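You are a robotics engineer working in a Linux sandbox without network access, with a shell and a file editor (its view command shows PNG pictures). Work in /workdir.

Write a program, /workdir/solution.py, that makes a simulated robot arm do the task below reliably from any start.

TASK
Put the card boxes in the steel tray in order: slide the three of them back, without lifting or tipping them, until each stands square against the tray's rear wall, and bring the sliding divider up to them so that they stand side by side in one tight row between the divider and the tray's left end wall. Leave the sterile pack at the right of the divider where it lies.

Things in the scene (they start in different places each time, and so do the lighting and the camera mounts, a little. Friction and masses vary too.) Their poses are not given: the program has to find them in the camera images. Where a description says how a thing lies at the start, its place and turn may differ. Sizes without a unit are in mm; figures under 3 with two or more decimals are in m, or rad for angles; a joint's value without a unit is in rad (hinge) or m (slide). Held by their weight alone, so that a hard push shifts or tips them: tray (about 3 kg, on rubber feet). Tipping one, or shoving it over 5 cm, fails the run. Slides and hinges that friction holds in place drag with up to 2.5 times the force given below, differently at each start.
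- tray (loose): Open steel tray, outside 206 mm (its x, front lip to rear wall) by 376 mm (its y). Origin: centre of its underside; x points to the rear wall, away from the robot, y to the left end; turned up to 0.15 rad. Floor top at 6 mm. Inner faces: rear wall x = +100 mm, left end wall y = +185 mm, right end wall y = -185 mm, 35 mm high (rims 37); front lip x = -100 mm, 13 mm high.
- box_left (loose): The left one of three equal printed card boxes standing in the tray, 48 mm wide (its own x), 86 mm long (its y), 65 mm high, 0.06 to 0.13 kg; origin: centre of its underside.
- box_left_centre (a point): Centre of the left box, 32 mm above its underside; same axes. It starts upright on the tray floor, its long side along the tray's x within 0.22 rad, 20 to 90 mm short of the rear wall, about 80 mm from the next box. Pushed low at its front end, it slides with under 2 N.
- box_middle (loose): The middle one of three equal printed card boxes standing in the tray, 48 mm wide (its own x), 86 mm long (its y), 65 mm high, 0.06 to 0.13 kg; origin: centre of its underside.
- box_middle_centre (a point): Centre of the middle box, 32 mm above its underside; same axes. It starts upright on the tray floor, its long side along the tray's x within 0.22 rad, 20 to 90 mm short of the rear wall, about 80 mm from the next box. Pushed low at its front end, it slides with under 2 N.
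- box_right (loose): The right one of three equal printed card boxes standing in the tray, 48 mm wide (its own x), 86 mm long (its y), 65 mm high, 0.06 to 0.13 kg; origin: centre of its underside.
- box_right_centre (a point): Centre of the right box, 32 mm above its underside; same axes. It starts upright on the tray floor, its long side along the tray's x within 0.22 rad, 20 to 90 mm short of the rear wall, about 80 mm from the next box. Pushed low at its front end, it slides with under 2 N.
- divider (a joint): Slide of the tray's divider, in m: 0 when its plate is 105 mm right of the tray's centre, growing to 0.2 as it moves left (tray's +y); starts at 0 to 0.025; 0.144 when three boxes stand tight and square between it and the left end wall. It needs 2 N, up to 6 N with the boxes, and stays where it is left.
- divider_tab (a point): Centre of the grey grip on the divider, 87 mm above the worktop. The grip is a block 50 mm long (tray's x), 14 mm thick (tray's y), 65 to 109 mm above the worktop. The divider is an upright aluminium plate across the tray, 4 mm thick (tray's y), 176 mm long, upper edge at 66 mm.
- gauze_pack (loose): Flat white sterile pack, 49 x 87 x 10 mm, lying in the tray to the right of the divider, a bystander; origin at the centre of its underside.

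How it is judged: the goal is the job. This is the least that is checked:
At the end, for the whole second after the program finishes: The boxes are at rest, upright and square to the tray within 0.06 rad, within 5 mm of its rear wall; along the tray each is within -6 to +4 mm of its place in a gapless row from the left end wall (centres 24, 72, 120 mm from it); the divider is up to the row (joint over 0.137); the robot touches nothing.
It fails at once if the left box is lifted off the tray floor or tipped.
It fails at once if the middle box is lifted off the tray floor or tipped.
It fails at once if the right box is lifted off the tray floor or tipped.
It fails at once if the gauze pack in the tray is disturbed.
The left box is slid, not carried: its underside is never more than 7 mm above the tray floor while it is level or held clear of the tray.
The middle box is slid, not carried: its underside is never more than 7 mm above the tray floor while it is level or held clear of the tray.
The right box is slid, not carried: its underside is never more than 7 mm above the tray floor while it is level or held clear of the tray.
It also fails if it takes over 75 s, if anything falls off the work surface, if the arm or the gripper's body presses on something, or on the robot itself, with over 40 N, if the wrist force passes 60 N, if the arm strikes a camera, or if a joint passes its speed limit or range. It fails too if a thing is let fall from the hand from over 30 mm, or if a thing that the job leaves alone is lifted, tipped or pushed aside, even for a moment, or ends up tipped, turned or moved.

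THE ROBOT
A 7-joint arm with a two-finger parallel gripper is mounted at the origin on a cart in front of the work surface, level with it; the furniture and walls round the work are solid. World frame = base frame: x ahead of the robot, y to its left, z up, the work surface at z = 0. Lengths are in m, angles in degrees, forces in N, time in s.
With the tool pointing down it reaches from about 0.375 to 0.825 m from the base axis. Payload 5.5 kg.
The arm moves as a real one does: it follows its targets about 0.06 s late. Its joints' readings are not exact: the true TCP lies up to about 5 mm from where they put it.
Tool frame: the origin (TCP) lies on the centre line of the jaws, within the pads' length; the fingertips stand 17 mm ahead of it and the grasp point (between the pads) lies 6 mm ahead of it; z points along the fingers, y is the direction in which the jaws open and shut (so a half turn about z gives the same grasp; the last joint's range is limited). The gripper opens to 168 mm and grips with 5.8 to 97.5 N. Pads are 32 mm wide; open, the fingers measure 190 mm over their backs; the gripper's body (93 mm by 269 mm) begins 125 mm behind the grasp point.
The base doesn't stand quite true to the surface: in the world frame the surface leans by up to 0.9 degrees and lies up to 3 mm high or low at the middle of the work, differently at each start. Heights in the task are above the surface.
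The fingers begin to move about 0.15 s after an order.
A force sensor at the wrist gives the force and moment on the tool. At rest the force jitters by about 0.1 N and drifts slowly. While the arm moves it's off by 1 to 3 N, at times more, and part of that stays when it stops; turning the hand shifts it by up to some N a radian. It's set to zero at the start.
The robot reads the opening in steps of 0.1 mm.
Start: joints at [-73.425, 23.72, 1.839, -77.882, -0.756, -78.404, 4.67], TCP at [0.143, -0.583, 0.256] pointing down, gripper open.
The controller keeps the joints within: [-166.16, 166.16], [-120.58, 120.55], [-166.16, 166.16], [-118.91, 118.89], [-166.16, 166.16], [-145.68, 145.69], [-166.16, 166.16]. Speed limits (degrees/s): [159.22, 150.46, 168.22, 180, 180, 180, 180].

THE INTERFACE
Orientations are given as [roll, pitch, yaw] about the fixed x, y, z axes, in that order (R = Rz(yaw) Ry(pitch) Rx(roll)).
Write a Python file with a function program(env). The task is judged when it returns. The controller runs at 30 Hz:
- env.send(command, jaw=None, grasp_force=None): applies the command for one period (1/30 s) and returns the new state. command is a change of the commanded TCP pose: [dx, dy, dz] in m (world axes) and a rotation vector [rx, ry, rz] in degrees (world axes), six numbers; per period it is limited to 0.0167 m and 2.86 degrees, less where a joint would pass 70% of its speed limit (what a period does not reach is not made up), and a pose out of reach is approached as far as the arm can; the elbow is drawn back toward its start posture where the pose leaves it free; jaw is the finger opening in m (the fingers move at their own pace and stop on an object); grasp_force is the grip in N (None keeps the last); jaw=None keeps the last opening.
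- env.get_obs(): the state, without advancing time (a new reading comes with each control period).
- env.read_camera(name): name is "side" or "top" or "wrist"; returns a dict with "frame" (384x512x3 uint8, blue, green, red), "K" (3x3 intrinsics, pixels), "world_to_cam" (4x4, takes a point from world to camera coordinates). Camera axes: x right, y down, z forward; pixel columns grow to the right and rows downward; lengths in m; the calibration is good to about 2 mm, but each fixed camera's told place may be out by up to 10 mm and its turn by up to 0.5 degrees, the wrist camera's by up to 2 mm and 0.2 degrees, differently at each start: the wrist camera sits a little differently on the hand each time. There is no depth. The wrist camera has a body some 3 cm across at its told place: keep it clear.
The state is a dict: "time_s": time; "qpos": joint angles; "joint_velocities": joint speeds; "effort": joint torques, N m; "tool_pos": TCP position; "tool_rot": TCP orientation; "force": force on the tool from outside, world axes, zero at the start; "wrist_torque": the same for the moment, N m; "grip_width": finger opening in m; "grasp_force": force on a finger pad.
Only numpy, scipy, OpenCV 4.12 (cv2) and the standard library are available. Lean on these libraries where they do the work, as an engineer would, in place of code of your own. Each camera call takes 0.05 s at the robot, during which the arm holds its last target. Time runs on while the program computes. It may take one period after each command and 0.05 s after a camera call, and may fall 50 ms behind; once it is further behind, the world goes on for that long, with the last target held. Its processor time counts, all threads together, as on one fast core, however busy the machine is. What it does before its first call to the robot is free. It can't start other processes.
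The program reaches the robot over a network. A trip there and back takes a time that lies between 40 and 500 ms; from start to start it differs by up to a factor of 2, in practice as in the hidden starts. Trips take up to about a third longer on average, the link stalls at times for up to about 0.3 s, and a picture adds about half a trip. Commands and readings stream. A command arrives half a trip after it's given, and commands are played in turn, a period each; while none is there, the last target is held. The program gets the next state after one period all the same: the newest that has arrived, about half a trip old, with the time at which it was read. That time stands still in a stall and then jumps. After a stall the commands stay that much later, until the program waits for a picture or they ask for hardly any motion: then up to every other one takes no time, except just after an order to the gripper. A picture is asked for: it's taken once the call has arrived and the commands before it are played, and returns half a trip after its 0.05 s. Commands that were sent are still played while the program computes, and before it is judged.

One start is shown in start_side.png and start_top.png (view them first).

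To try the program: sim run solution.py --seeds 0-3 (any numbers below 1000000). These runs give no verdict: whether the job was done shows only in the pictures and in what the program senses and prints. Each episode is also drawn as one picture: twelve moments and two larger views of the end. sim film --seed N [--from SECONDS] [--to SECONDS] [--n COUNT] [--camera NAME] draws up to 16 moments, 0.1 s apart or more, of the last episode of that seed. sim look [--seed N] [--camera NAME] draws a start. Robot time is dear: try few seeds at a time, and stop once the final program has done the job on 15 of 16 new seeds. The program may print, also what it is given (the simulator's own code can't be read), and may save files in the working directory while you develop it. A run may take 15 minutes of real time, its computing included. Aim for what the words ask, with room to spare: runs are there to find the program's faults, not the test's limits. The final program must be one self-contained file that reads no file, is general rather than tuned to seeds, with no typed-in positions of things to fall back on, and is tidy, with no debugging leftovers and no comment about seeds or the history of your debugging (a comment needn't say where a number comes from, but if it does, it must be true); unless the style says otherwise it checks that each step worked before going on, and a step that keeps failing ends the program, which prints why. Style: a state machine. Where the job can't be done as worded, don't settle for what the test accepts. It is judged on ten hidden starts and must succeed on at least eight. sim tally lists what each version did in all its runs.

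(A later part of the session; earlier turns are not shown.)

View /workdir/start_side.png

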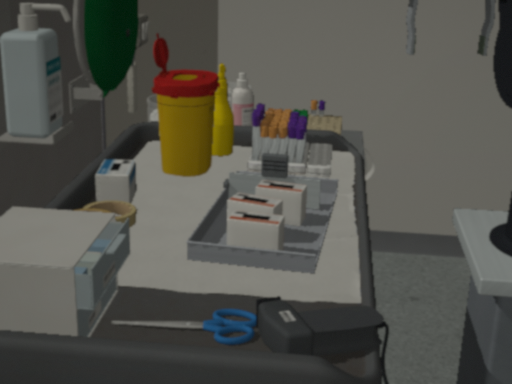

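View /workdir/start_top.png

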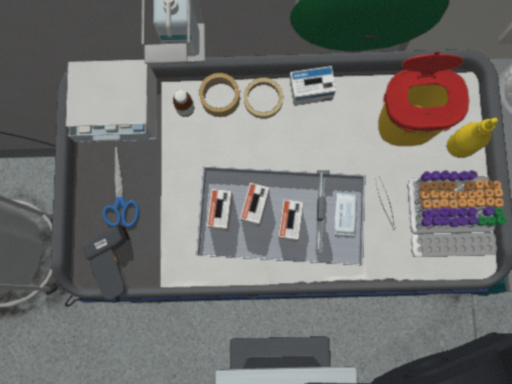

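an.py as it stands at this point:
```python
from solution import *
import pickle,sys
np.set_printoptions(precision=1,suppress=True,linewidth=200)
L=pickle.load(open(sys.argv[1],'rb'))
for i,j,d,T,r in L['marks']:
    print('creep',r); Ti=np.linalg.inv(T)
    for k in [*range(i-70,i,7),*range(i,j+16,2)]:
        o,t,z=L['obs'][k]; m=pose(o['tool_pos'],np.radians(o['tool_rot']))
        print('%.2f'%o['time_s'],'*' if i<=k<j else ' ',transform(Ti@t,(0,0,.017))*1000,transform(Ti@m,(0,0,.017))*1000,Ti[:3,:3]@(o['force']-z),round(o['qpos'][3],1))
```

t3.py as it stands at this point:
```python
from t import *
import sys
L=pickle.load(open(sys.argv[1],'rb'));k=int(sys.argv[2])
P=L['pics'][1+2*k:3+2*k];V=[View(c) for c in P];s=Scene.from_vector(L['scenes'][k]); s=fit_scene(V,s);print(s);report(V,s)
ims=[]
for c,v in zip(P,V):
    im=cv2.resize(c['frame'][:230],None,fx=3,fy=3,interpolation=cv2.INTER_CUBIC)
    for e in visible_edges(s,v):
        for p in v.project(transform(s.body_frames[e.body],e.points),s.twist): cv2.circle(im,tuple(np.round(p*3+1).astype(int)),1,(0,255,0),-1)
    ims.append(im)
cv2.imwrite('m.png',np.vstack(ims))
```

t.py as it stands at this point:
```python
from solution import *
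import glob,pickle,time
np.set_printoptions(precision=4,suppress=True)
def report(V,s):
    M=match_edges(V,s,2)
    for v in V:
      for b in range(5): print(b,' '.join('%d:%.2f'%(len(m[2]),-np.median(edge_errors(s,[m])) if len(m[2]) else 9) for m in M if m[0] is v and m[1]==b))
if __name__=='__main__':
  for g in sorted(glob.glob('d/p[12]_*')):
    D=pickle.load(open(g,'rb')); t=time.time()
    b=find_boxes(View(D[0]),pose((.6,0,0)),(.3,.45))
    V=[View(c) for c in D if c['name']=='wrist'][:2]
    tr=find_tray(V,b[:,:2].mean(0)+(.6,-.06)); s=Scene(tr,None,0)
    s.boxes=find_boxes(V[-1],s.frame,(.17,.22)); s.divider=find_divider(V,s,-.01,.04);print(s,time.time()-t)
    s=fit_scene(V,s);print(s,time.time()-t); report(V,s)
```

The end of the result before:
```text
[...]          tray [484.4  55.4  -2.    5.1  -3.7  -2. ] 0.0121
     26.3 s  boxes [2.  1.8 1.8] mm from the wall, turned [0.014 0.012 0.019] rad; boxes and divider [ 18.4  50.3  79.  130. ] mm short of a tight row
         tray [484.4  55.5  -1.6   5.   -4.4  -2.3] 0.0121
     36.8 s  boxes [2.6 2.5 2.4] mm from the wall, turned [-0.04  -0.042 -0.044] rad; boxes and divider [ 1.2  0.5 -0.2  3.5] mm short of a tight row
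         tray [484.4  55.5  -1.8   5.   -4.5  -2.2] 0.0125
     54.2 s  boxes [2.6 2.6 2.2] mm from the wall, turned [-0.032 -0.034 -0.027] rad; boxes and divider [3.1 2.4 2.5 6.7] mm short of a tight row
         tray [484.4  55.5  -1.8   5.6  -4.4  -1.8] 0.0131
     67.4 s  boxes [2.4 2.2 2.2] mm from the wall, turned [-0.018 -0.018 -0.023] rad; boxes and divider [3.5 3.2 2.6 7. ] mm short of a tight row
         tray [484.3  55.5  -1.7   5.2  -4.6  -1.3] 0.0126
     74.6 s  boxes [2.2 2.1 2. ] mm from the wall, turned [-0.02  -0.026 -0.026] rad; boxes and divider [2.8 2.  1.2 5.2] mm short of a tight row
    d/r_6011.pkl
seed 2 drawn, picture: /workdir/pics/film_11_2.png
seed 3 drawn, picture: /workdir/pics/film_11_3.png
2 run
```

```bash
cd /workdir; python3 an.py d/r_6011.pkl 2>/dev/null| awk '/creep/{n++} n==1||n==4||n==5||n==6'; echo; python3 an.py d/r_0206.pkl | awk '/creep/{n++} n==4'; python3 t3.py d/r_6011.pkl 2
```

View /workdir/m.png

View /workdir/pics/film_11_2.png

```text
creep True
7.92   [-98.4 138.9  24. ] [-99.2 138.   31. ] [-0.6 -0.3 -0. ] -116.5
8.16   [-98.4 138.9  24. ] [-99.5 138.1  23.5] [-0.4 -0.3 -0.6] -116.6
8.39   [-96.3 138.9  24. ] [-100.   137.6   24.1] [-0.4 -0.6  0.6] -116.5
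8.62   [-88.7 138.9  24. ] [-98.  138.4  24.7] [0.  0.5 0.2] -116.2
8.86   [-76.5 140.2  24. ] [-92.7 138.9  24.4] [-0.2  0.   0.1] -116.0
9.09   [-61.3 141.8  24. ] [-81.8 139.4  24.5] [-0.4  0.3  0.2] -115.9
9.32   [-45.1 141.8  24. ] [-67.2 141.4  24.5] [-1.1 -0.4  0.1] -115.7
9.56   [-30.1 141.8  24. ] [-51.6 141.4  24.6] [-0.5 -0.7  0.7] -115.4
9.79   [-17.8 141.8  24. ] [-32.9 142.6  25. ] [-1.   0.9  0.9] -113.2
10.03   [ -9.8 141.8  24. ] [-20.6 139.9  24.6] [-0.8  0.4  0.6] -111.4
10.26 * [ -7.  141.8  24. ] [-11.6 141.1  24.6] [-0.7 -0.7  1.2] -110.0
10.32 * [ -6.7 141.8  24. ] [ -9.9 141.3  24.5] [-1.3 -0.2  0.8] -109.8
10.39 * [ -6.3 141.8  24. ] [ -8.5 141.5  24.5] [-0.9  0.2  0.6] -109.6
10.46 * [ -6.  141.8  24. ] [ -7.7 141.9  24.4] [-1.5 -0.3  0.9] -109.4
10.52 * [ -5.7 141.8  24. ] [ -7.3 142.3  24.4] [-1.  -0.1  0.8] -109.3
10.59 * [ -5.3 141.8  24. ] [ -7.1 142.6  24.3] [-0.9  0.1  0.3] -109.3
10.66 * [ -5.  141.8  24. ] [ -7.  142.9  24.3] [-0.8 -0.1  0.3] -109.2
10.72 * [ -4.7 141.8  24. ] [ -6.6 142.9  24.3] [-0.3  0.3 -0.4] -109.2
10.79 * [ -4.3 141.8  24. ] [ -6.  142.3  24.5] [-0.7  0.6  0.1] -109.1
10.86 * [ -4.  141.8  24. ] [ -5.4 141.6  24.5] [-0.2  0.5  0.3] -109.0
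10.93 * [ -3.7 141.8  24. ] [ -4.9 141.1  24.5] [-0.7  0.4  0.6] -109.0
10.99 * [ -3.3 141.8  24. ] [ -4.5 140.8  24.5] [-0.6  0.4  0.5] -108.9
11.06 * [ -3.  141.8  24. ] [ -4.2 140.6  24.5] [-1.   0.4  0.9] -108.8
11.12 * [ -2.7 141.8  24. ] [ -3.9 140.7  24.5] [-0.6  0.3  0.6] -108.8
11.19 * [ -2.3 141.8  24. ] [ -3.7 140.8  24.5] [-1.2  0.4  1. ] -108.7
11.26 * [ -2.  141.8  24. ] [ -3.6 141.   24.5] [-1.8 -0.   1.4] -108.7
11.32 * [ -1.7 141.8  24. ] [ -3.5 141.2  24.5] [-2.9 -0.2  1.9] -108.6
11.39 * [ -1.3 141.8  24. ] [ -3.4 141.2  24.4] [-4.4 -0.2  3.5] -108.5
11.46   [ -1.  141.8  24. ] [ -3.3 141.3  24.4] [-6.2 -0.   4.7] -108.5
11.53   [ -1.9 141.8  24. ] [ -3.3 141.3  24.3] [-7.6  0.3  5.6] -108.4
11.59   [ -4.3 141.8  24. ] [ -3.3 141.3  24.3] [-9.1  0.5  6.7] -108.4
11.66   [ -7.  141.8  24. ] [ -3.2 141.2  24.2] [-10.3   0.9   7.9] -108.3
11.72   [ -8.8 141.8  24. ] [ -3.2 141.2  24.2] [-11.7   1.1   9.2] -108.3
11.79   [ -9.  141.8  24.7] [ -3.2 141.2  24.1] [-11.1   0.9   8.3] -108.3
11.86   [ -9.  141.8  30.3] [ -3.3 141.4  24.2] [-4.2  0.9  0.5] -108.3
11.93   [ -8.9 141.8  40.5] [ -4.3 141.5  24. ] [1.  0.7 0.6] -108.4
creep True
29.99   [ -0.  -75.1  83. ] [ -0.1 -86.4  83.4] [ 0.2 -0.3  1. ] -106.4
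30.23   [ -0. -63.  83.] [ -0.  -76.6  83.5] [ 0.5 -4.1 -0.7] -106.5
30.46   [  0.  -48.5  83. ] [ -0.1 -64.   83.5] [ 0.3 -4.5 -1.4] -106.7
30.69   [  0.  -32.5  83. ] [ -0.1 -49.4  83.5] [ 0.4 -3.9 -1.1] -106.8
30.93   [  0.  -15.9  83. ] [ -0.1 -33.4  83.5] [-0.4 -4.2 -1.3] -106.8
31.16   [ 0.   0.2 83. ] [ -0.3 -17.   83.4] [ 2.4 -4.8  3.2] -106.8
31.39   [ 0. 15. 83.] [-1.  -1.  83.1] [ 3.3 -5.1  1.1] -106.8
31.62   [ 0.  27.5 83. ] [-0.9 14.1 83.3] [-1.  -4.9 -3.1] -106.7
31.86   [ 0. 37. 83.] [ 0.3 27.1 84.3] [-1.3 -4.9 -3.3] -106.5
32.09   [-0. 43. 83.] [ 0.6 36.9 84.6] [-1.6 -5.5 -2.5] -106.3
32.33 * [ 0. 45. 83.] [ 0.6 43.1 84.6] [-1.4 -5.4 -2.4] -106.1
32.39 * [ 0.  45.3 83. ] [ 0.6 44.2 84.6] [-1.8 -5.4 -2.1] -106.1
32.46 * [ 0.  45.7 83. ] [ 0.6 44.9 84.6] [-1.7 -5.2 -1.9] -106.1
32.52 * [ 0. 46. 83.] [ 0.6 45.3 84.6] [-1.7 -5.5 -1.9] -106.1
32.59 * [ 0.  46.3 83. ] [ 0.6 45.4 84.6] [-1.6 -5.7 -2.2] -106.1
32.66 * [ 0.  46.7 83. ] [ 0.6 45.6 84.6] [-1.5 -5.6 -2.5] -106.1
32.73 * [ 0. 47. 83.] [ 0.6 45.8 84.6] [-1.3 -5.5 -2.3] -106.0
32.79 * [ 0.  47.3 83. ] [ 0.6 46.1 84.6] [-1.4 -5.3 -2.2] -106.0
32.86 * [ 0.  47.7 83. ] [ 0.6 46.4 84.6] [-1.1 -5.5 -2.5] -106.0
32.92 * [ 0. 48. 83.] [ 0.6 46.7 84.6] [-0.9 -7.1 -2.3] -106.0
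32.99 * [ 0.  48.3 83. ] [ 0.6 46.8 84.6] [-0.6 -8.5 -2.9] -106.0
33.06 * [ 0.  48.7 83. ] [ 0.6 46.9 84.6] [-0.3 -9.6 -2.8] -106.0
33.12   [ 0.  48.5 83. ] [ 0.6 47.  84.5] [ -0.4 -10.8  -3. ] -106.0
33.19   [ 0.  46.1 83. ] [ 0.5 47.1 84.5] [ -0.2 -12.6  -3.4] -106.0
33.26   [ 0.  42.4 83. ] [ 0.5 47.1 84.5] [  0.3 -13.9  -3.3] -106.0
33.33   [ 0.  39.1 83. ] [ 0.5 47.2 84.5] [  0.6 -15.   -3.4] -106.0
33.39   [ 0.  37.8 83. ] [ 0.5 47.2 84.5] [  0.5 -14.5  -3. ] -106.0
33.46   [ 0.  37.8 85.7] [ 0.7 46.8 84.5] [-1.5 -0.6 -0.1] -106.0
33.52   [ 0.  37.9 93.2] [ 1.1 45.1 84.5] [ 0.3 -0.   1.2] -106.0
33.59   [  0.1  37.9 103.7] [ 1.4 42.9 84.5] [ 0.2 -0.5  0.4] -106.0
creep True
38.12   [-19.  144.4 100.1] [-31.7  84.8 137.2] [ 1.1  0.9 -1.3] -107.9
38.35   [-15.3 161.9  90. ] [-23.4 141.7 100.5] [-0.3  1.9 -1.1] -107.2
38.58   [-15.3 161.9  90. ] [-17.5 162.4  88.9] [ 0.4  0.5 -0.5] -106.3
38.82   [-15.3 161.8  88.4] [-15.5 161.3  90.2] [-0.4 -0.3 -0.3] -106.1
39.04   [-15.4 161.8  73.5] [-14.1 161.3  91. ] [-0.7 -0.9  0.6] -106.0
39.28   [-15.5 161.7  50.1] [-12.5 163.1  77.6] [ 0.5 -0.2 -0.2] -106.7
39.52   [-15.5 161.6  30.3] [-15.4 161.3  51.3] [-0.5 -0.8 -0.2] -108.0
39.75   [-15.6 161.5  24. ] [-15.9 161.   30.7] [-0.4 -0.3 -0.4] -108.9
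39.98   [-15.6 161.5  24. ] [-15.9 161.   23.8] [-0.2 -0.5  0.1] -109.1
40.22   [-11.8 161.5  24. ] [-16.3 160.8  24. ] [0.  0.1 0.3] -109.1
40.45 * [ -7.  161.5  24. ] [-12.7 162.7  24.8] [0.  0.3 0.4] -108.7
40.52 * [ -6.7 161.5  24. ] [ -9.7 163.9  25.1] [0.1 0.7 0.5] -108.4
40.58 * [ -6.3 161.5  24. ] [ -7.7 163.6  24.9] [ 0.3 -0.1  0. ] -108.0
40.65 * [ -6.  161.5  24. ] [ -6.7 162.9  24.5] [0.1 0.2 0.3] -107.9
40.72 * [ -5.7 161.5  24. ] [ -6.6 162.3  24.1] [0.  0.  0.1] -107.8
40.78 * [ -5.3 161.5  24. ] [ -6.8 162.   24.1] [-0.5  0.4  0.2] -107.8
40.85 * [ -5.  161.5  24. ] [ -6.5 161.8  24.3] [-0.2  0.7  0.4] -107.7
40.92 * [ -4.7 161.5  24. ] [ -5.9 161.7  24.6] [0.  0.4 0.2] -107.7
40.98 * [ -4.3 161.5  24. ] [ -5.4 161.6  24.7] [ 0.2 -0.   0.4] -107.6
41.05 * [ -4.  161.5  24. ] [ -5.1 161.5  24.7] [-0.4  0.4  0.4] -107.5
41.10 * [ -3.7 161.5  24. ] [ -5.  161.4  24.6] [-1.2  0.6  1.2] -107.5
41.18 * [ -3.3 161.5  24. ] [ -4.9 161.4  24.5] [-2.5  1.1  2.1] -107.4
41.25 * [ -3.  161.5  24. ] [ -4.8 161.3  24.4] [-3.9  1.4  3.3] -107.4
41.31 * [ -2.7 161.5  24. ] [ -4.7 161.3  24.4] [-5.1  1.6  4. ] -107.3
41.38   [ -2.7 161.5  24. ] [ -4.6 161.3  24.3] [-6.2  1.8  4.3] -107.3
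41.45   [ -4.5 161.5  24. ] [ -4.6 161.2  24.3] [-7.4  1.8  5.2] -107.3
41.52   [ -7.2 161.5  24. ] [ -4.5 161.2  24.3] [-8.9  2.   6.3] -107.2
41.58   [ -9.6 161.5  24. ] [ -4.5 161.2  24.2] [-10.    2.3   7.5] -107.2
41.65   [-10.5 161.5  24. ] [ -4.5 161.1  24.2] [-9.8  3.5  6.7] -107.1
41.72   [-10.5 161.5  26.9] [ -4.4 160.9  24.2] [-6.9  5.1  4.1] -107.1
41.78   [-10.5 161.6  34.9] [ -5.6 159.7  23.8] [1.  0.1 0. ] -107.3
41.85   [-10.4 161.6  46.8] [ -8.  158.6  23.2] [ 0.3 -0.6 -0.1] -107.6
creep True
42.72   [-15.2 114.6  90. ] [-16.9 125.7  88.6] [-0.7 -2.4 -0.3] -107.1
42.95   [-15.2 114.6  90. ] [-15.5 111.4  90.8] [ 0.2  0.3 -0. ] -107.9
43.18   [-15.2 114.6  90. ] [-15.2 111.7  90.8] [0.3 0.3 0.4] -107.9
43.42   [-15.2 114.6  88.4] [-15.5 113.3  90.7] [-0.2 -0.1 -0.6] -107.9
43.65   [-15.3 114.6  73.5] [-14.6 114.5  90.2] [-0.1 -0.8  0.2] -107.9
43.88   [-15.4 114.4  50.1] [-13.3 116.2  76.5] [ 0.1  0.6 -0.5] -108.6
44.12   [-15.5 114.3  30.3] [-16.  115.7  51.3] [ 0.2  0.2 -0.4] -109.9
44.35   [-15.5 114.3  24. ] [-16.  114.1  30.6] [ 0.4  0.6 -1. ] -110.9
44.58   [-15.5 114.3  24. ] [-15.8 113.9  23.8] [-0.   0.5  0.1] -111.2
44.82   [-11.8 114.3  24. ] [-15.9 114.1  23.8] [0.2 0.3 0.2] -111.2
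45.05 * [ -7.  114.3  24. ] [-13.  114.7  24.6] [-0.4  0.2  0.4] -110.9
45.12 * [ -6.7 114.3  24. ] [ -9.2 114.9  25.2] [ 0.7 -0.1  0.2] -110.6
45.18 * [ -6.3 114.3  24. ] [ -6.9 114.4  25.3] [ 1.  -0.   0.4] -110.2
45.25 * [ -6.  114.3  24. ] [ -5.8 113.7  24.9] [ 1.3 -0.3  0.3] -110.0
45.32 * [ -5.7 114.3  24. ] [ -5.9 113.2  24.5] [ 0.6 -0.2  0.2] -110.0
45.38 * [ -5.3 114.3  24. ] [ -6.2 113.1  24.3] [ 0.2 -0.2  0.3] -110.0
45.45 * [ -5.  114.3  24. ] [ -6.2 113.4  24.4] [0.1 0.4 0.4] -109.9
45.52 * [ -4.7 114.3  24. ] [ -5.8 113.8  24.6] [0.2 0.3 0.4] -109.9
45.58 * [ -4.3 114.3  24. ] [ -5.3 114.1  24.7] [ 0.1 -0.2  0.2] -109.8
45.65 * [ -4.  114.3  24. ] [ -5.  114.   24.7] [-0.3 -0.   0.5] -109.7
45.72 * [ -3.7 114.3  24. ] [ -4.9 114.   24.6] [-0.7  0.1  0.9] -109.7
45.78 * [ -3.3 114.3  24. ] [ -4.7 114.   24.5] [-1.4  0.5  1.4] -109.6
45.85 * [ -3.  114.3  24. ] [ -4.6 114.   24.5] [-2.7  0.8  2.6] -109.6
45.92 * [ -2.7 114.3  24. ] [ -4.5 114.   24.4] [-4.6  1.1  3.9] -109.6
45.98   [ -2.3 114.3  24. ] [ -4.5 113.9  24.3] [-6.   1.4  4.9] -109.5
46.05   [ -3.3 114.3  24. ] [ -4.4 113.9  24.3] [-7.4  1.4  6. ] -109.5
46.12   [ -5.6 114.3  24. ] [ -4.4 113.9  24.3] [-8.7  1.2  6.3] -109.4
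46.18   [ -8.3 114.3  24. ] [ -4.3 113.8  24.2] [-9.4  1.4  6.3] -109.4
46.25   [-10.1 114.3  24. ] [ -4.3 113.7  24.1] [-9.3  0.9  6.4] -109.4
46.32   [-10.3 114.3  24.7] [ -4.3 113.7  24.1] [-6.5  1.5  5.3] -109.4
46.38   [-10.3 114.3  30.3] [ -5.8 113.5  23.5] [1.2 0.2 0.5] -109.6
46.45   [-10.3 114.4  40.5] [ -8.6 113.8  22.9] [ 0.2 -0.5  0. ] -109.9

creep True
29.56   [ -0.  -73.3  83. ] [ -0.4 -81.7  82.8] [ 0.1 -0.4  1.1] -93.8
29.78   [ -0.  -62.9  83. ] [  0.  -74.2  83.5] [-0.1 -0.1  0.4] -93.9
30.02   [  0.  -49.5  83. ] [  0.  -61.9  83.5] [-0.1 -3.1  0.4] -94.0
30.26   [ -0.  -34.1  83. ] [  0.  -47.8  83.6] [-0.  -2.4  1.8] -94.1
30.49   [ -0.  -17.7  83. ] [  0.1 -32.2  83.6] [-0.3 -3.3  2.7] -94.1
30.73   [ 0.  -1.4 83. ] [ -0.3 -15.8  83.2] [ 1.8 -2.8  2.3] -94.1
30.96   [-0.  13.7 83. ] [-0.8  0.5 83.1] [-1.3 -3.5 -1.4] -94.0
31.19   [ 0.  26.7 83. ] [ 0.9 15.5 84.7] [-0.9 -4.3 -2.4] -93.7
31.43   [-0.  36.6 83. ] [ 1.  28.2 84.5] [ 0.1 -4.1  4.2] -93.4
31.66   [ 0.  42.9 83. ] [ 0.6 37.6 83.8] [ 1.7 -4.2  4.2] -93.2
31.89 * [ 0. 45. 83.] [ 0.4 43.2 83.6] [ 2.3 -3.5  2.5] -93.1
31.96 * [-0.  45.3 83. ] [ 0.3 44.1 83.6] [ 2.1 -3.6  2.1] -93.1
32.02 * [-0.  45.7 83. ] [ 0.3 44.6 83.6] [ 2.1 -3.5  2.7] -93.0
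32.09 * [-0. 46. 83.] [ 0.3 44.8 83.6] [ 2.3 -4.   2.3] -93.0
32.16 * [-0.  46.3 83. ] [ 0.3 44.9 83.6] [ 2.9 -3.7  2.1] -93.0
32.23 * [-0.  46.7 83. ] [ 0.2 45.2 83.6] [ 2.6 -3.9  2. ] -93.0
32.29 * [-0. 47. 83.] [ 0.2 45.5 83.6] [ 3.  -3.8  1.8] -93.0
32.36 * [-0.  47.3 83. ] [ 0.1 45.9 83.5] [ 3.  -3.8  2. ] -93.0
32.42 * [-0.  47.7 83. ] [ 0.1 46.2 83.5] [ 2.8 -4.   1.8] -93.0
32.48 * [-0. 48. 83.] [ 0.1 46.5 83.5] [ 2.7 -3.9  2. ] -93.0
32.48 * [-0.  48.3 83. ] [ 0.1 46.5 83.5] [ 2.7 -3.9  2. ] -93.0
32.62 * [-0.  48.5 83. ] [ 0.1 47.3 83.5] [ 2.3 -4.5  2.1] -93.0
32.68 * [-0.  48.8 83. ] [ 0.  47.7 83.5] [ 2.5 -4.   2.4] -93.0
32.76 * [-0.  49.2 83. ] [ 0.  48.  83.5] [ 2.5 -4.   2.3] -93.0
32.83 * [-0.  49.5 83. ] [ 0.  48.3 83.5] [ 2.7 -4.   2. ] -93.0
32.88 * [-0.  49.8 83. ] [ 0.  48.5 83.5] [ 2.5 -4.4  1.9] -92.9
32.96 * [-0.  50.2 83. ] [ 0.  48.7 83.5] [ 2.8 -6.   1.8] -92.9
33.02 * [-0.  50.5 83. ] [ 0.  48.7 83.5] [ 2.9 -7.1  2. ] -92.9
33.09   [-0.  50.8 83. ] [ 0.  48.8 83.5] [ 3.2 -8.5  1.7] -92.9
33.16   [-0.  49.5 83. ] [ 0.  48.9 83.5] [  3.3 -10.2   1.6] -92.9
33.23   [-0.  46.3 83. ] [ 0.  49.  83.5] [  3.4 -11.6   1.2] -92.9
33.29   [-0.  42.6 83. ] [ 0.  49.  83.5] [  3.6 -12.6   1.4] -92.9
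33.36   [-0.  40.2 83. ] [ 0.  49.  83.5] [  3.6 -12.2   1.6] -92.9
33.42   [-0.  39.8 83.7] [ 0.  48.7 83.5] [-0.4 -1.1  1.5] -92.9
33.49   [-0.1 39.9 88.9] [ 0.3 46.9 83.5] [-0.   0.5  0.7] -92.9
33.56   [-0.2 39.9 98.2] [ 0.6 44.6 83.4] [ 0.2 -0.4  0.9] -92.9
Scene(tray=array([ 0.4844,  0.0554, -0.0017,  0.0055, -0.0043, -0.0025]), boxes=array([[ 0.0543,  0.16  , -0.0396],
       [ 0.0545,  0.1126, -0.0426],
       [ 0.0546,  0.0654, -0.0435]]), divider=np.float64(0.14058546355955787), twist=np.float64(0.012017271534184392))
0 51:-0.10 45:-0.30 2:-0.00
1 8:0.05 1:1.70
2 18:0.10 18:0.10 8:0.25 4:0.05 4:0.00 4:-0.05 4:-0.00
3 18:0.25 18:0.15 8:0.05 4:0.45 4:0.05 4:0.35 4:-0.35
4 18:0.20 18:0.10 8:-0.10 4:0.00 4:0.00 4:0.00 4:0.05
0 52:0.10 45:0.40 23:-0.10
1 10:0.30 0:9.00
2 18:0.20 18:0.20 8:-0.25 4:0.35 4:0.55 4:-0.20 4:0.05
3 18:0.10 18:0.35 8:-0.25 4:-0.05 4:0.00 4:-0.20 4:0.10
4 18:0.25 18:0.25 8:-0.00 4:0.35 4:-0.05 4:0.15 4:-0.10
```

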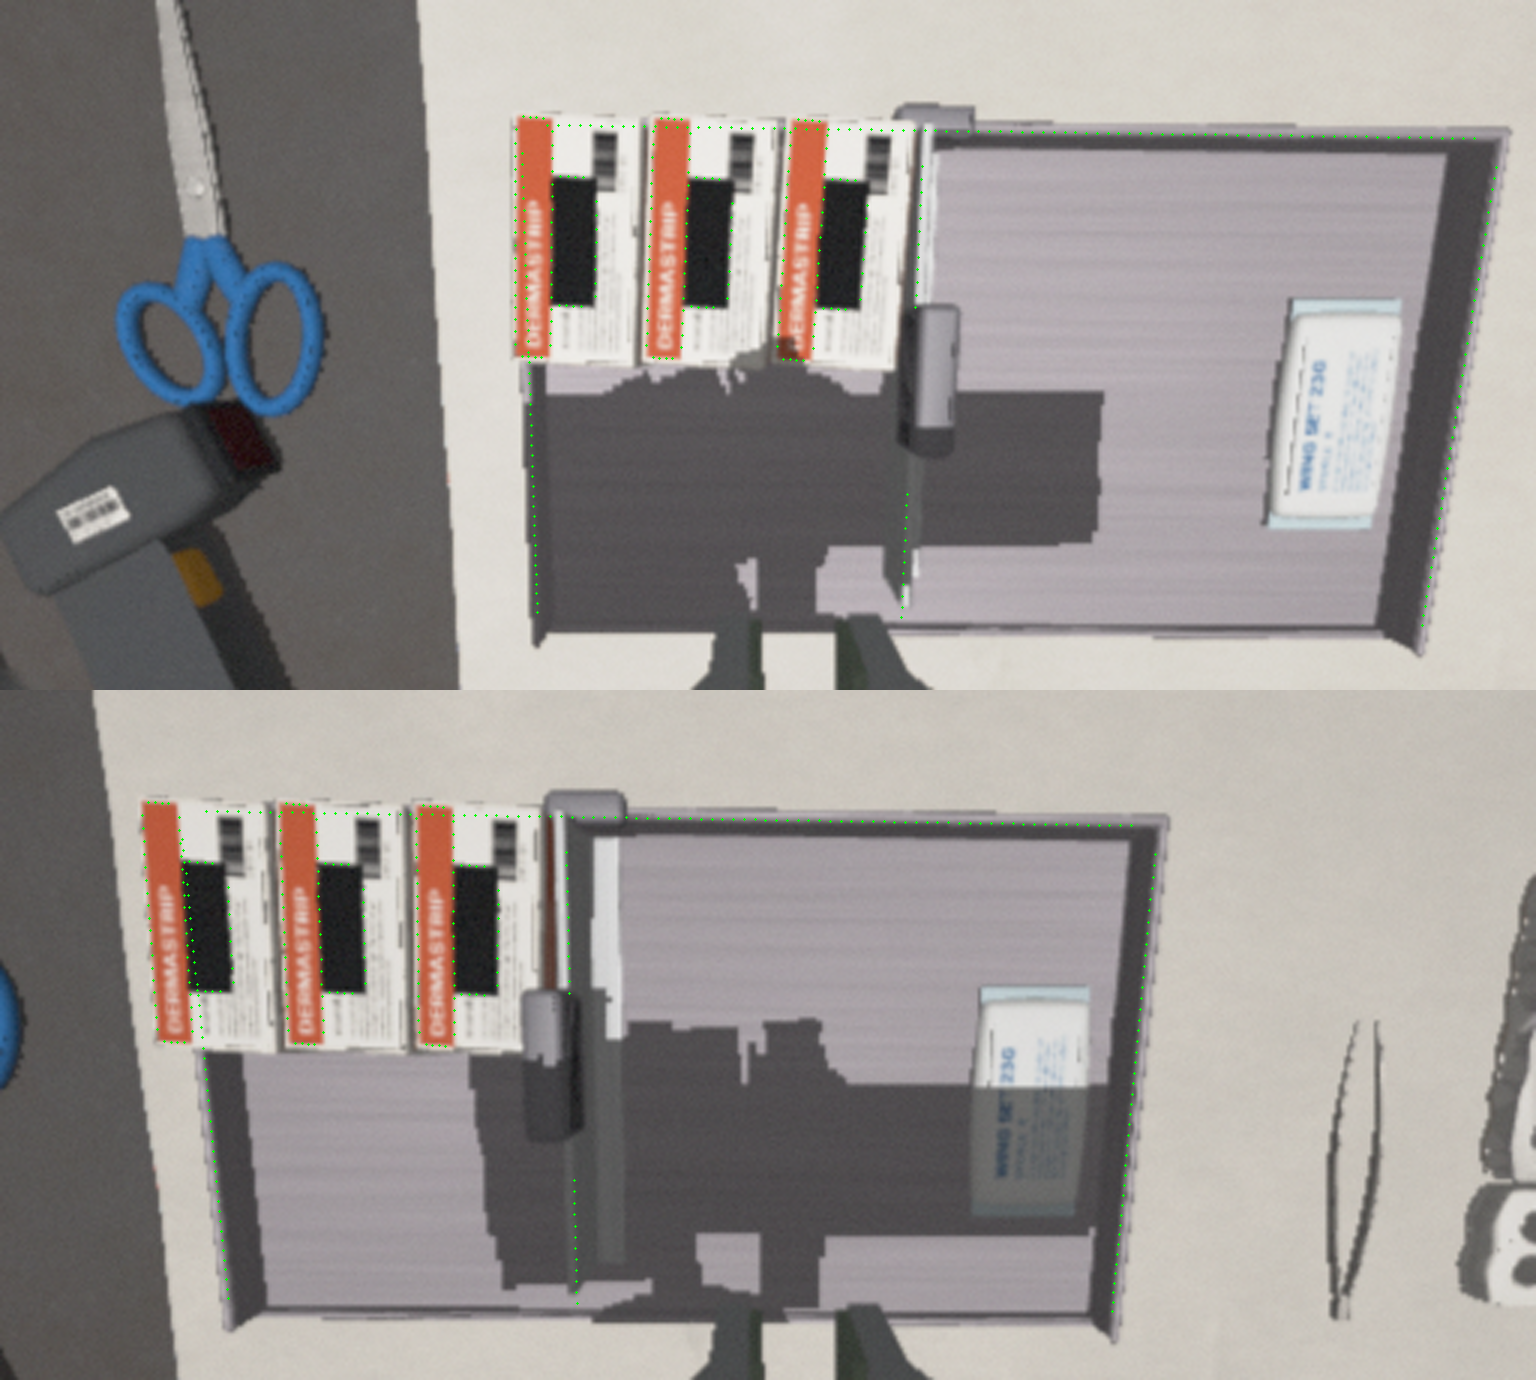

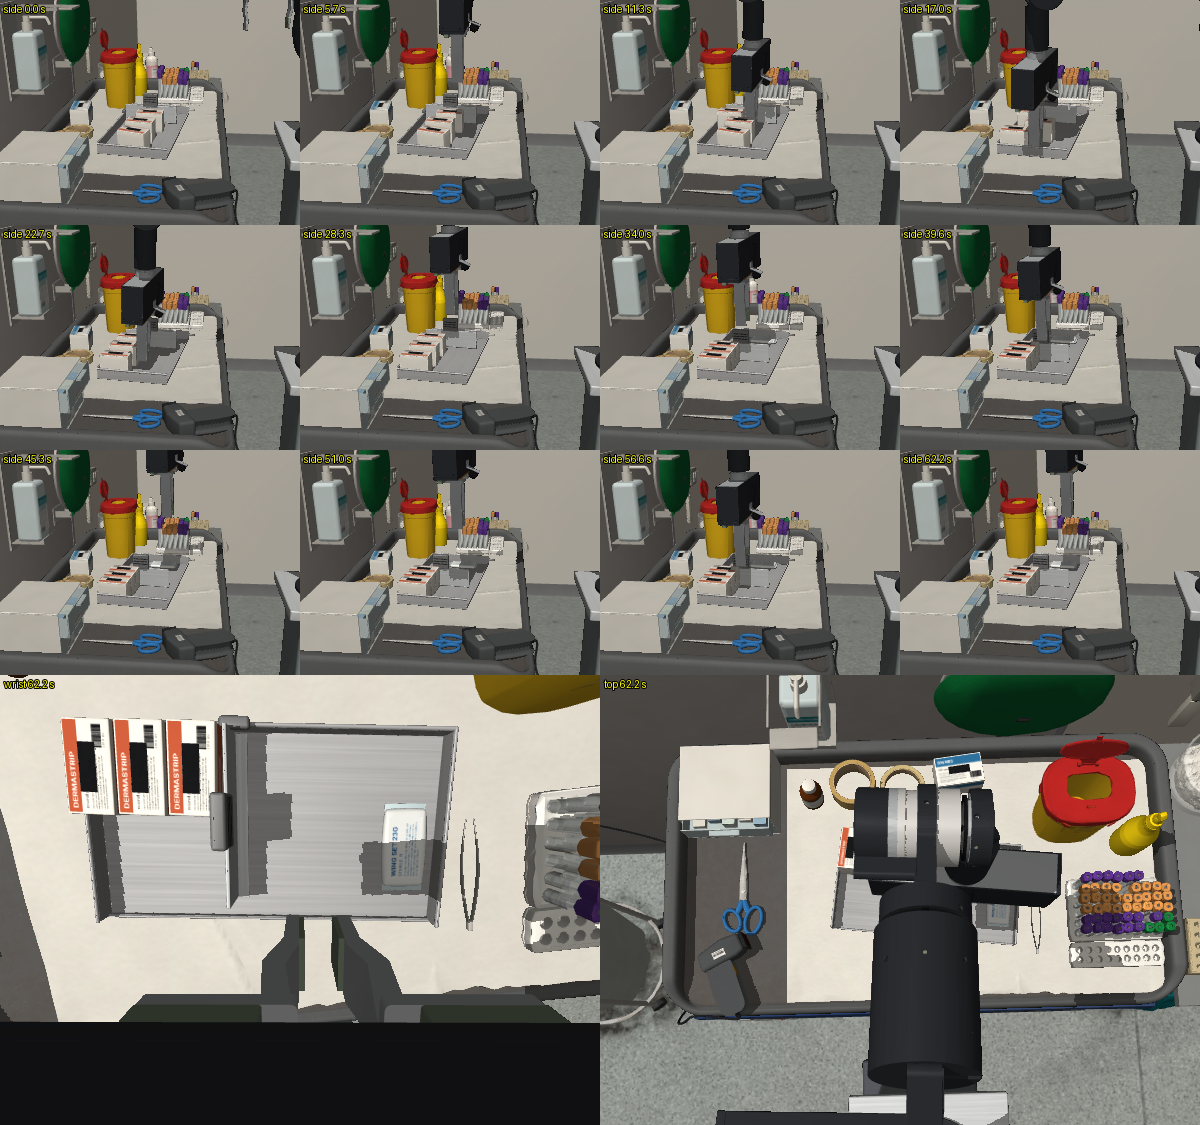

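```bash
cd /workdir; sim film --seed 3 --from 30.2 --to 33.5 --n 12 --camera wrist; python3 an.py d/r_6011.pkl 2>/dev/null| awk '/creep/{n++} n==7||n==10' | awk 'NR%2'; cp $(ls -t pics/*|head -1) m.png
```

View /workdir/m.png

```text
picture: /workdir/pics/part_0_3.png
creep True
47.28   [-15.2  67.4  90. ] [-16.1  85.5  88.7] [-0.4 -0.6 -0.4] -108.6
47.75   [-15.2  67.4  88.4] [-15.3  64.9  90.4] [ 0.1 -0.2  0.4] -109.5
48.22   [-15.3  67.2  50.1] [-14.   68.5  77. ] [0.1 0.3 1. ] -110.4
48.68   [-15.5  67.1  24. ] [-15.7  67.2  30.8] [-0.6  3.1  3.5] -112.6
49.15   [-11.7  67.1  24. ] [-15.7  66.9  23.9] [-0.2 -0.1  0.1] -112.9
49.45 * [-6.7 67.1 24. ] [-9.9 66.7 24.9] [ 0.1 -3.5 -1.3] -112.4
49.58 * [-6.  67.1 24. ] [-6.1 66.8 24.8] [ 1.1 -4.1 -2.4] -111.8
49.72 * [-5.3 67.1 24. ] [-6.6 66.6 24.2] [ 0.  -4.1 -2.1] -111.7
49.85 * [-4.7 67.1 24. ] [-6.  67.  24.5] [ 0.  -4.1 -2.1] -111.6
49.98 * [-4.  67.1 24. ] [-5.2 67.2 24.6] [ 0.2 -4.1 -2.6] -111.5
50.12 * [-3.3 67.1 24. ] [-4.7 67.1 24.5] [-1.  -4.  -1.7] -111.4
50.25 * [-2.7 67.1 24. ] [-4.3 66.9 24.4] [-2.6 -3.7 -0.5] -111.3
50.38 * [-2.  67.1 24. ] [-4.1 66.7 24.3] [-5.5 -3.6  1.8] -111.2
50.52   [-3.8 67.1 24. ] [-4.  66.6 24.3] [-8.  -3.6  3.9] -111.2
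50.65   [-8.9 67.1 24. ] [-3.9 66.5 24.1] [-9.8 -3.3  5.6] -111.1
50.78   [-9.8 67.1 26.9] [-4.4 66.4 23.9] [ 2.  -2.  -1.3] -111.2
50.92   [-9.7 67.2 48. ] [-9.5 66.9 22.9] [-0.9 -3.7 -2.7] -111.8
68.22   [-11.1  17.7 145. ] [-41.7 -25.6 189.9] [-1.6  0.8  1.4] -104.4
68.69   [  0.2  32.2 130. ] [ -2.1  31.1 126.9] [ 0.   0.4 -0.2] -102.7
69.16   [  0.2  32.2 120.8] [ -0.3  33.7 130.5] [ 0.   0.2 -0.3] -102.7
69.62   [ 0.  32.  84.8] [  0.7  31.  102.3] [-0.8 -0.3  0.4] -104.6
70.09   [ 0.  32.5 83. ] [-0.3 31.4 82.7] [-0.2 -0.1  0.2] -105.8
70.56 * [-0. 45. 83.] [-1.  37.2 82.3] [-0.6  0.   0.1] -105.8
70.69 * [ 0.  45.7 83. ] [-1.4 43.  82.4] [-0.2  0.3 -0.4] -105.7
70.83   [-0.  45.8 83. ] [-0.7 44.5 82.8] [-2.9 -5.3 -2.6] -105.7
70.96   [ 0.  39.7 83. ] [-0.4 44.6 83. ] [-3.1 -5.8 -2.5] -105.7
71.09   [ 0.  35.2 83. ] [-0.4 44.9 82.9] [-3.4 -5.6 -0.3] -105.7
71.22   [ 0.  35.2 93.2] [ 0.5 42.  83.4] [-0.4  0.2  0.1] -105.6
```

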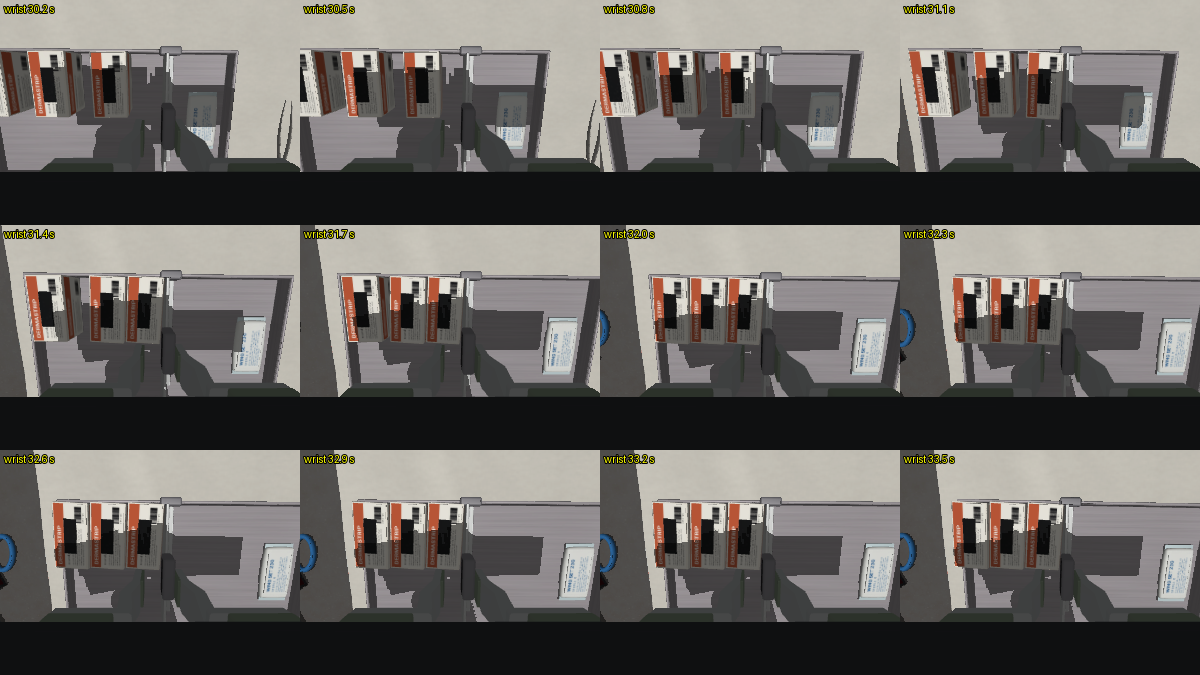

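```bash
cd /workdir; cat > t6.py <<'E'
from t import *
for g in ['d/p1_257290.pkl','d/p2_257290.pkl','d/r_0206.pkl','d/r_6011.pkl']:
    L=pickle.load(open(g,'rb')); P=L['pics'] if isinstance(L,dict) else L
    v=View(P[0])
    for z in (.17,.2):
        p=v.plan(pose((.75,-.3,0)),z,(.2,.2),.001)[...,1]>1.6
        n,l,st,_=cv2.connectedComponentsWithStats(p.astype(np.uint8)); k=1+st[1:,4].argmax(); q=np.argwhere(l==k)*.001+(.55,-.5)
        print(g,z,q.min(0),q.max(0),q[(q[:,1]-q[:,0]).argmax()])
D=pickle.load(open('d/p1_257290.pkl','rb')); v,s=View(D[0]),View(D[1])
im=cv2.resize(D[1]['frame'],None,fx=4,fy=4,interpolation=cv2.INTER_CUBIC)
for z,c in ((.16,(255,0,0)),(.18,(0,255,0)),(.2,(255,255,255))):
    p=v.plan(pose((.75,-.3,0)),z,(.2,.2),.001)[...,1]>1.6
    q=max(cv2.findContours(p.astype(np.uint8),0,1)[0],key=len)[:,0,::-1]*.001+(.55,-.5)
    for u in s.project(np.c_[q,np.full(len(q),z)],0)[::4]: cv2.circle(im,tuple((u*4).astype(int)),1,c,-1)
cv2.imwrite('m.png',im[100:800,450:1200])
E
python3 t6.py
```

View /workdir/m.png

```text
d/p1_257290.pkl 0.17 [ 0.641 -0.389] [ 0.813 -0.214] [ 0.666 -0.225]
d/p1_257290.pkl 0.2 [ 0.634 -0.378] [ 0.801 -0.208] [ 0.658 -0.218]
d/p2_257290.pkl 0.17 [ 0.657 -0.407] [ 0.827 -0.235] [ 0.684 -0.245]
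d/p2_257290.pkl 0.2 [ 0.649 -0.396] [ 0.815 -0.229] [ 0.663 -0.251]
d/r_0206.pkl 0.17 [ 0.655 -0.404] [ 0.83  -0.228] [ 0.676 -0.243]
d/r_0206.pkl 0.2 [ 0.646 -0.393] [ 0.817 -0.222] [ 0.667 -0.237]
d/r_6011.pkl 0.17 [ 0.647 -0.413] [ 0.822 -0.236] [ 0.662 -0.258]
d/r_6011.pkl 0.2 [ 0.639 -0.402] [ 0.809 -0.23 ] [ 0.654 -0.25 ]
```

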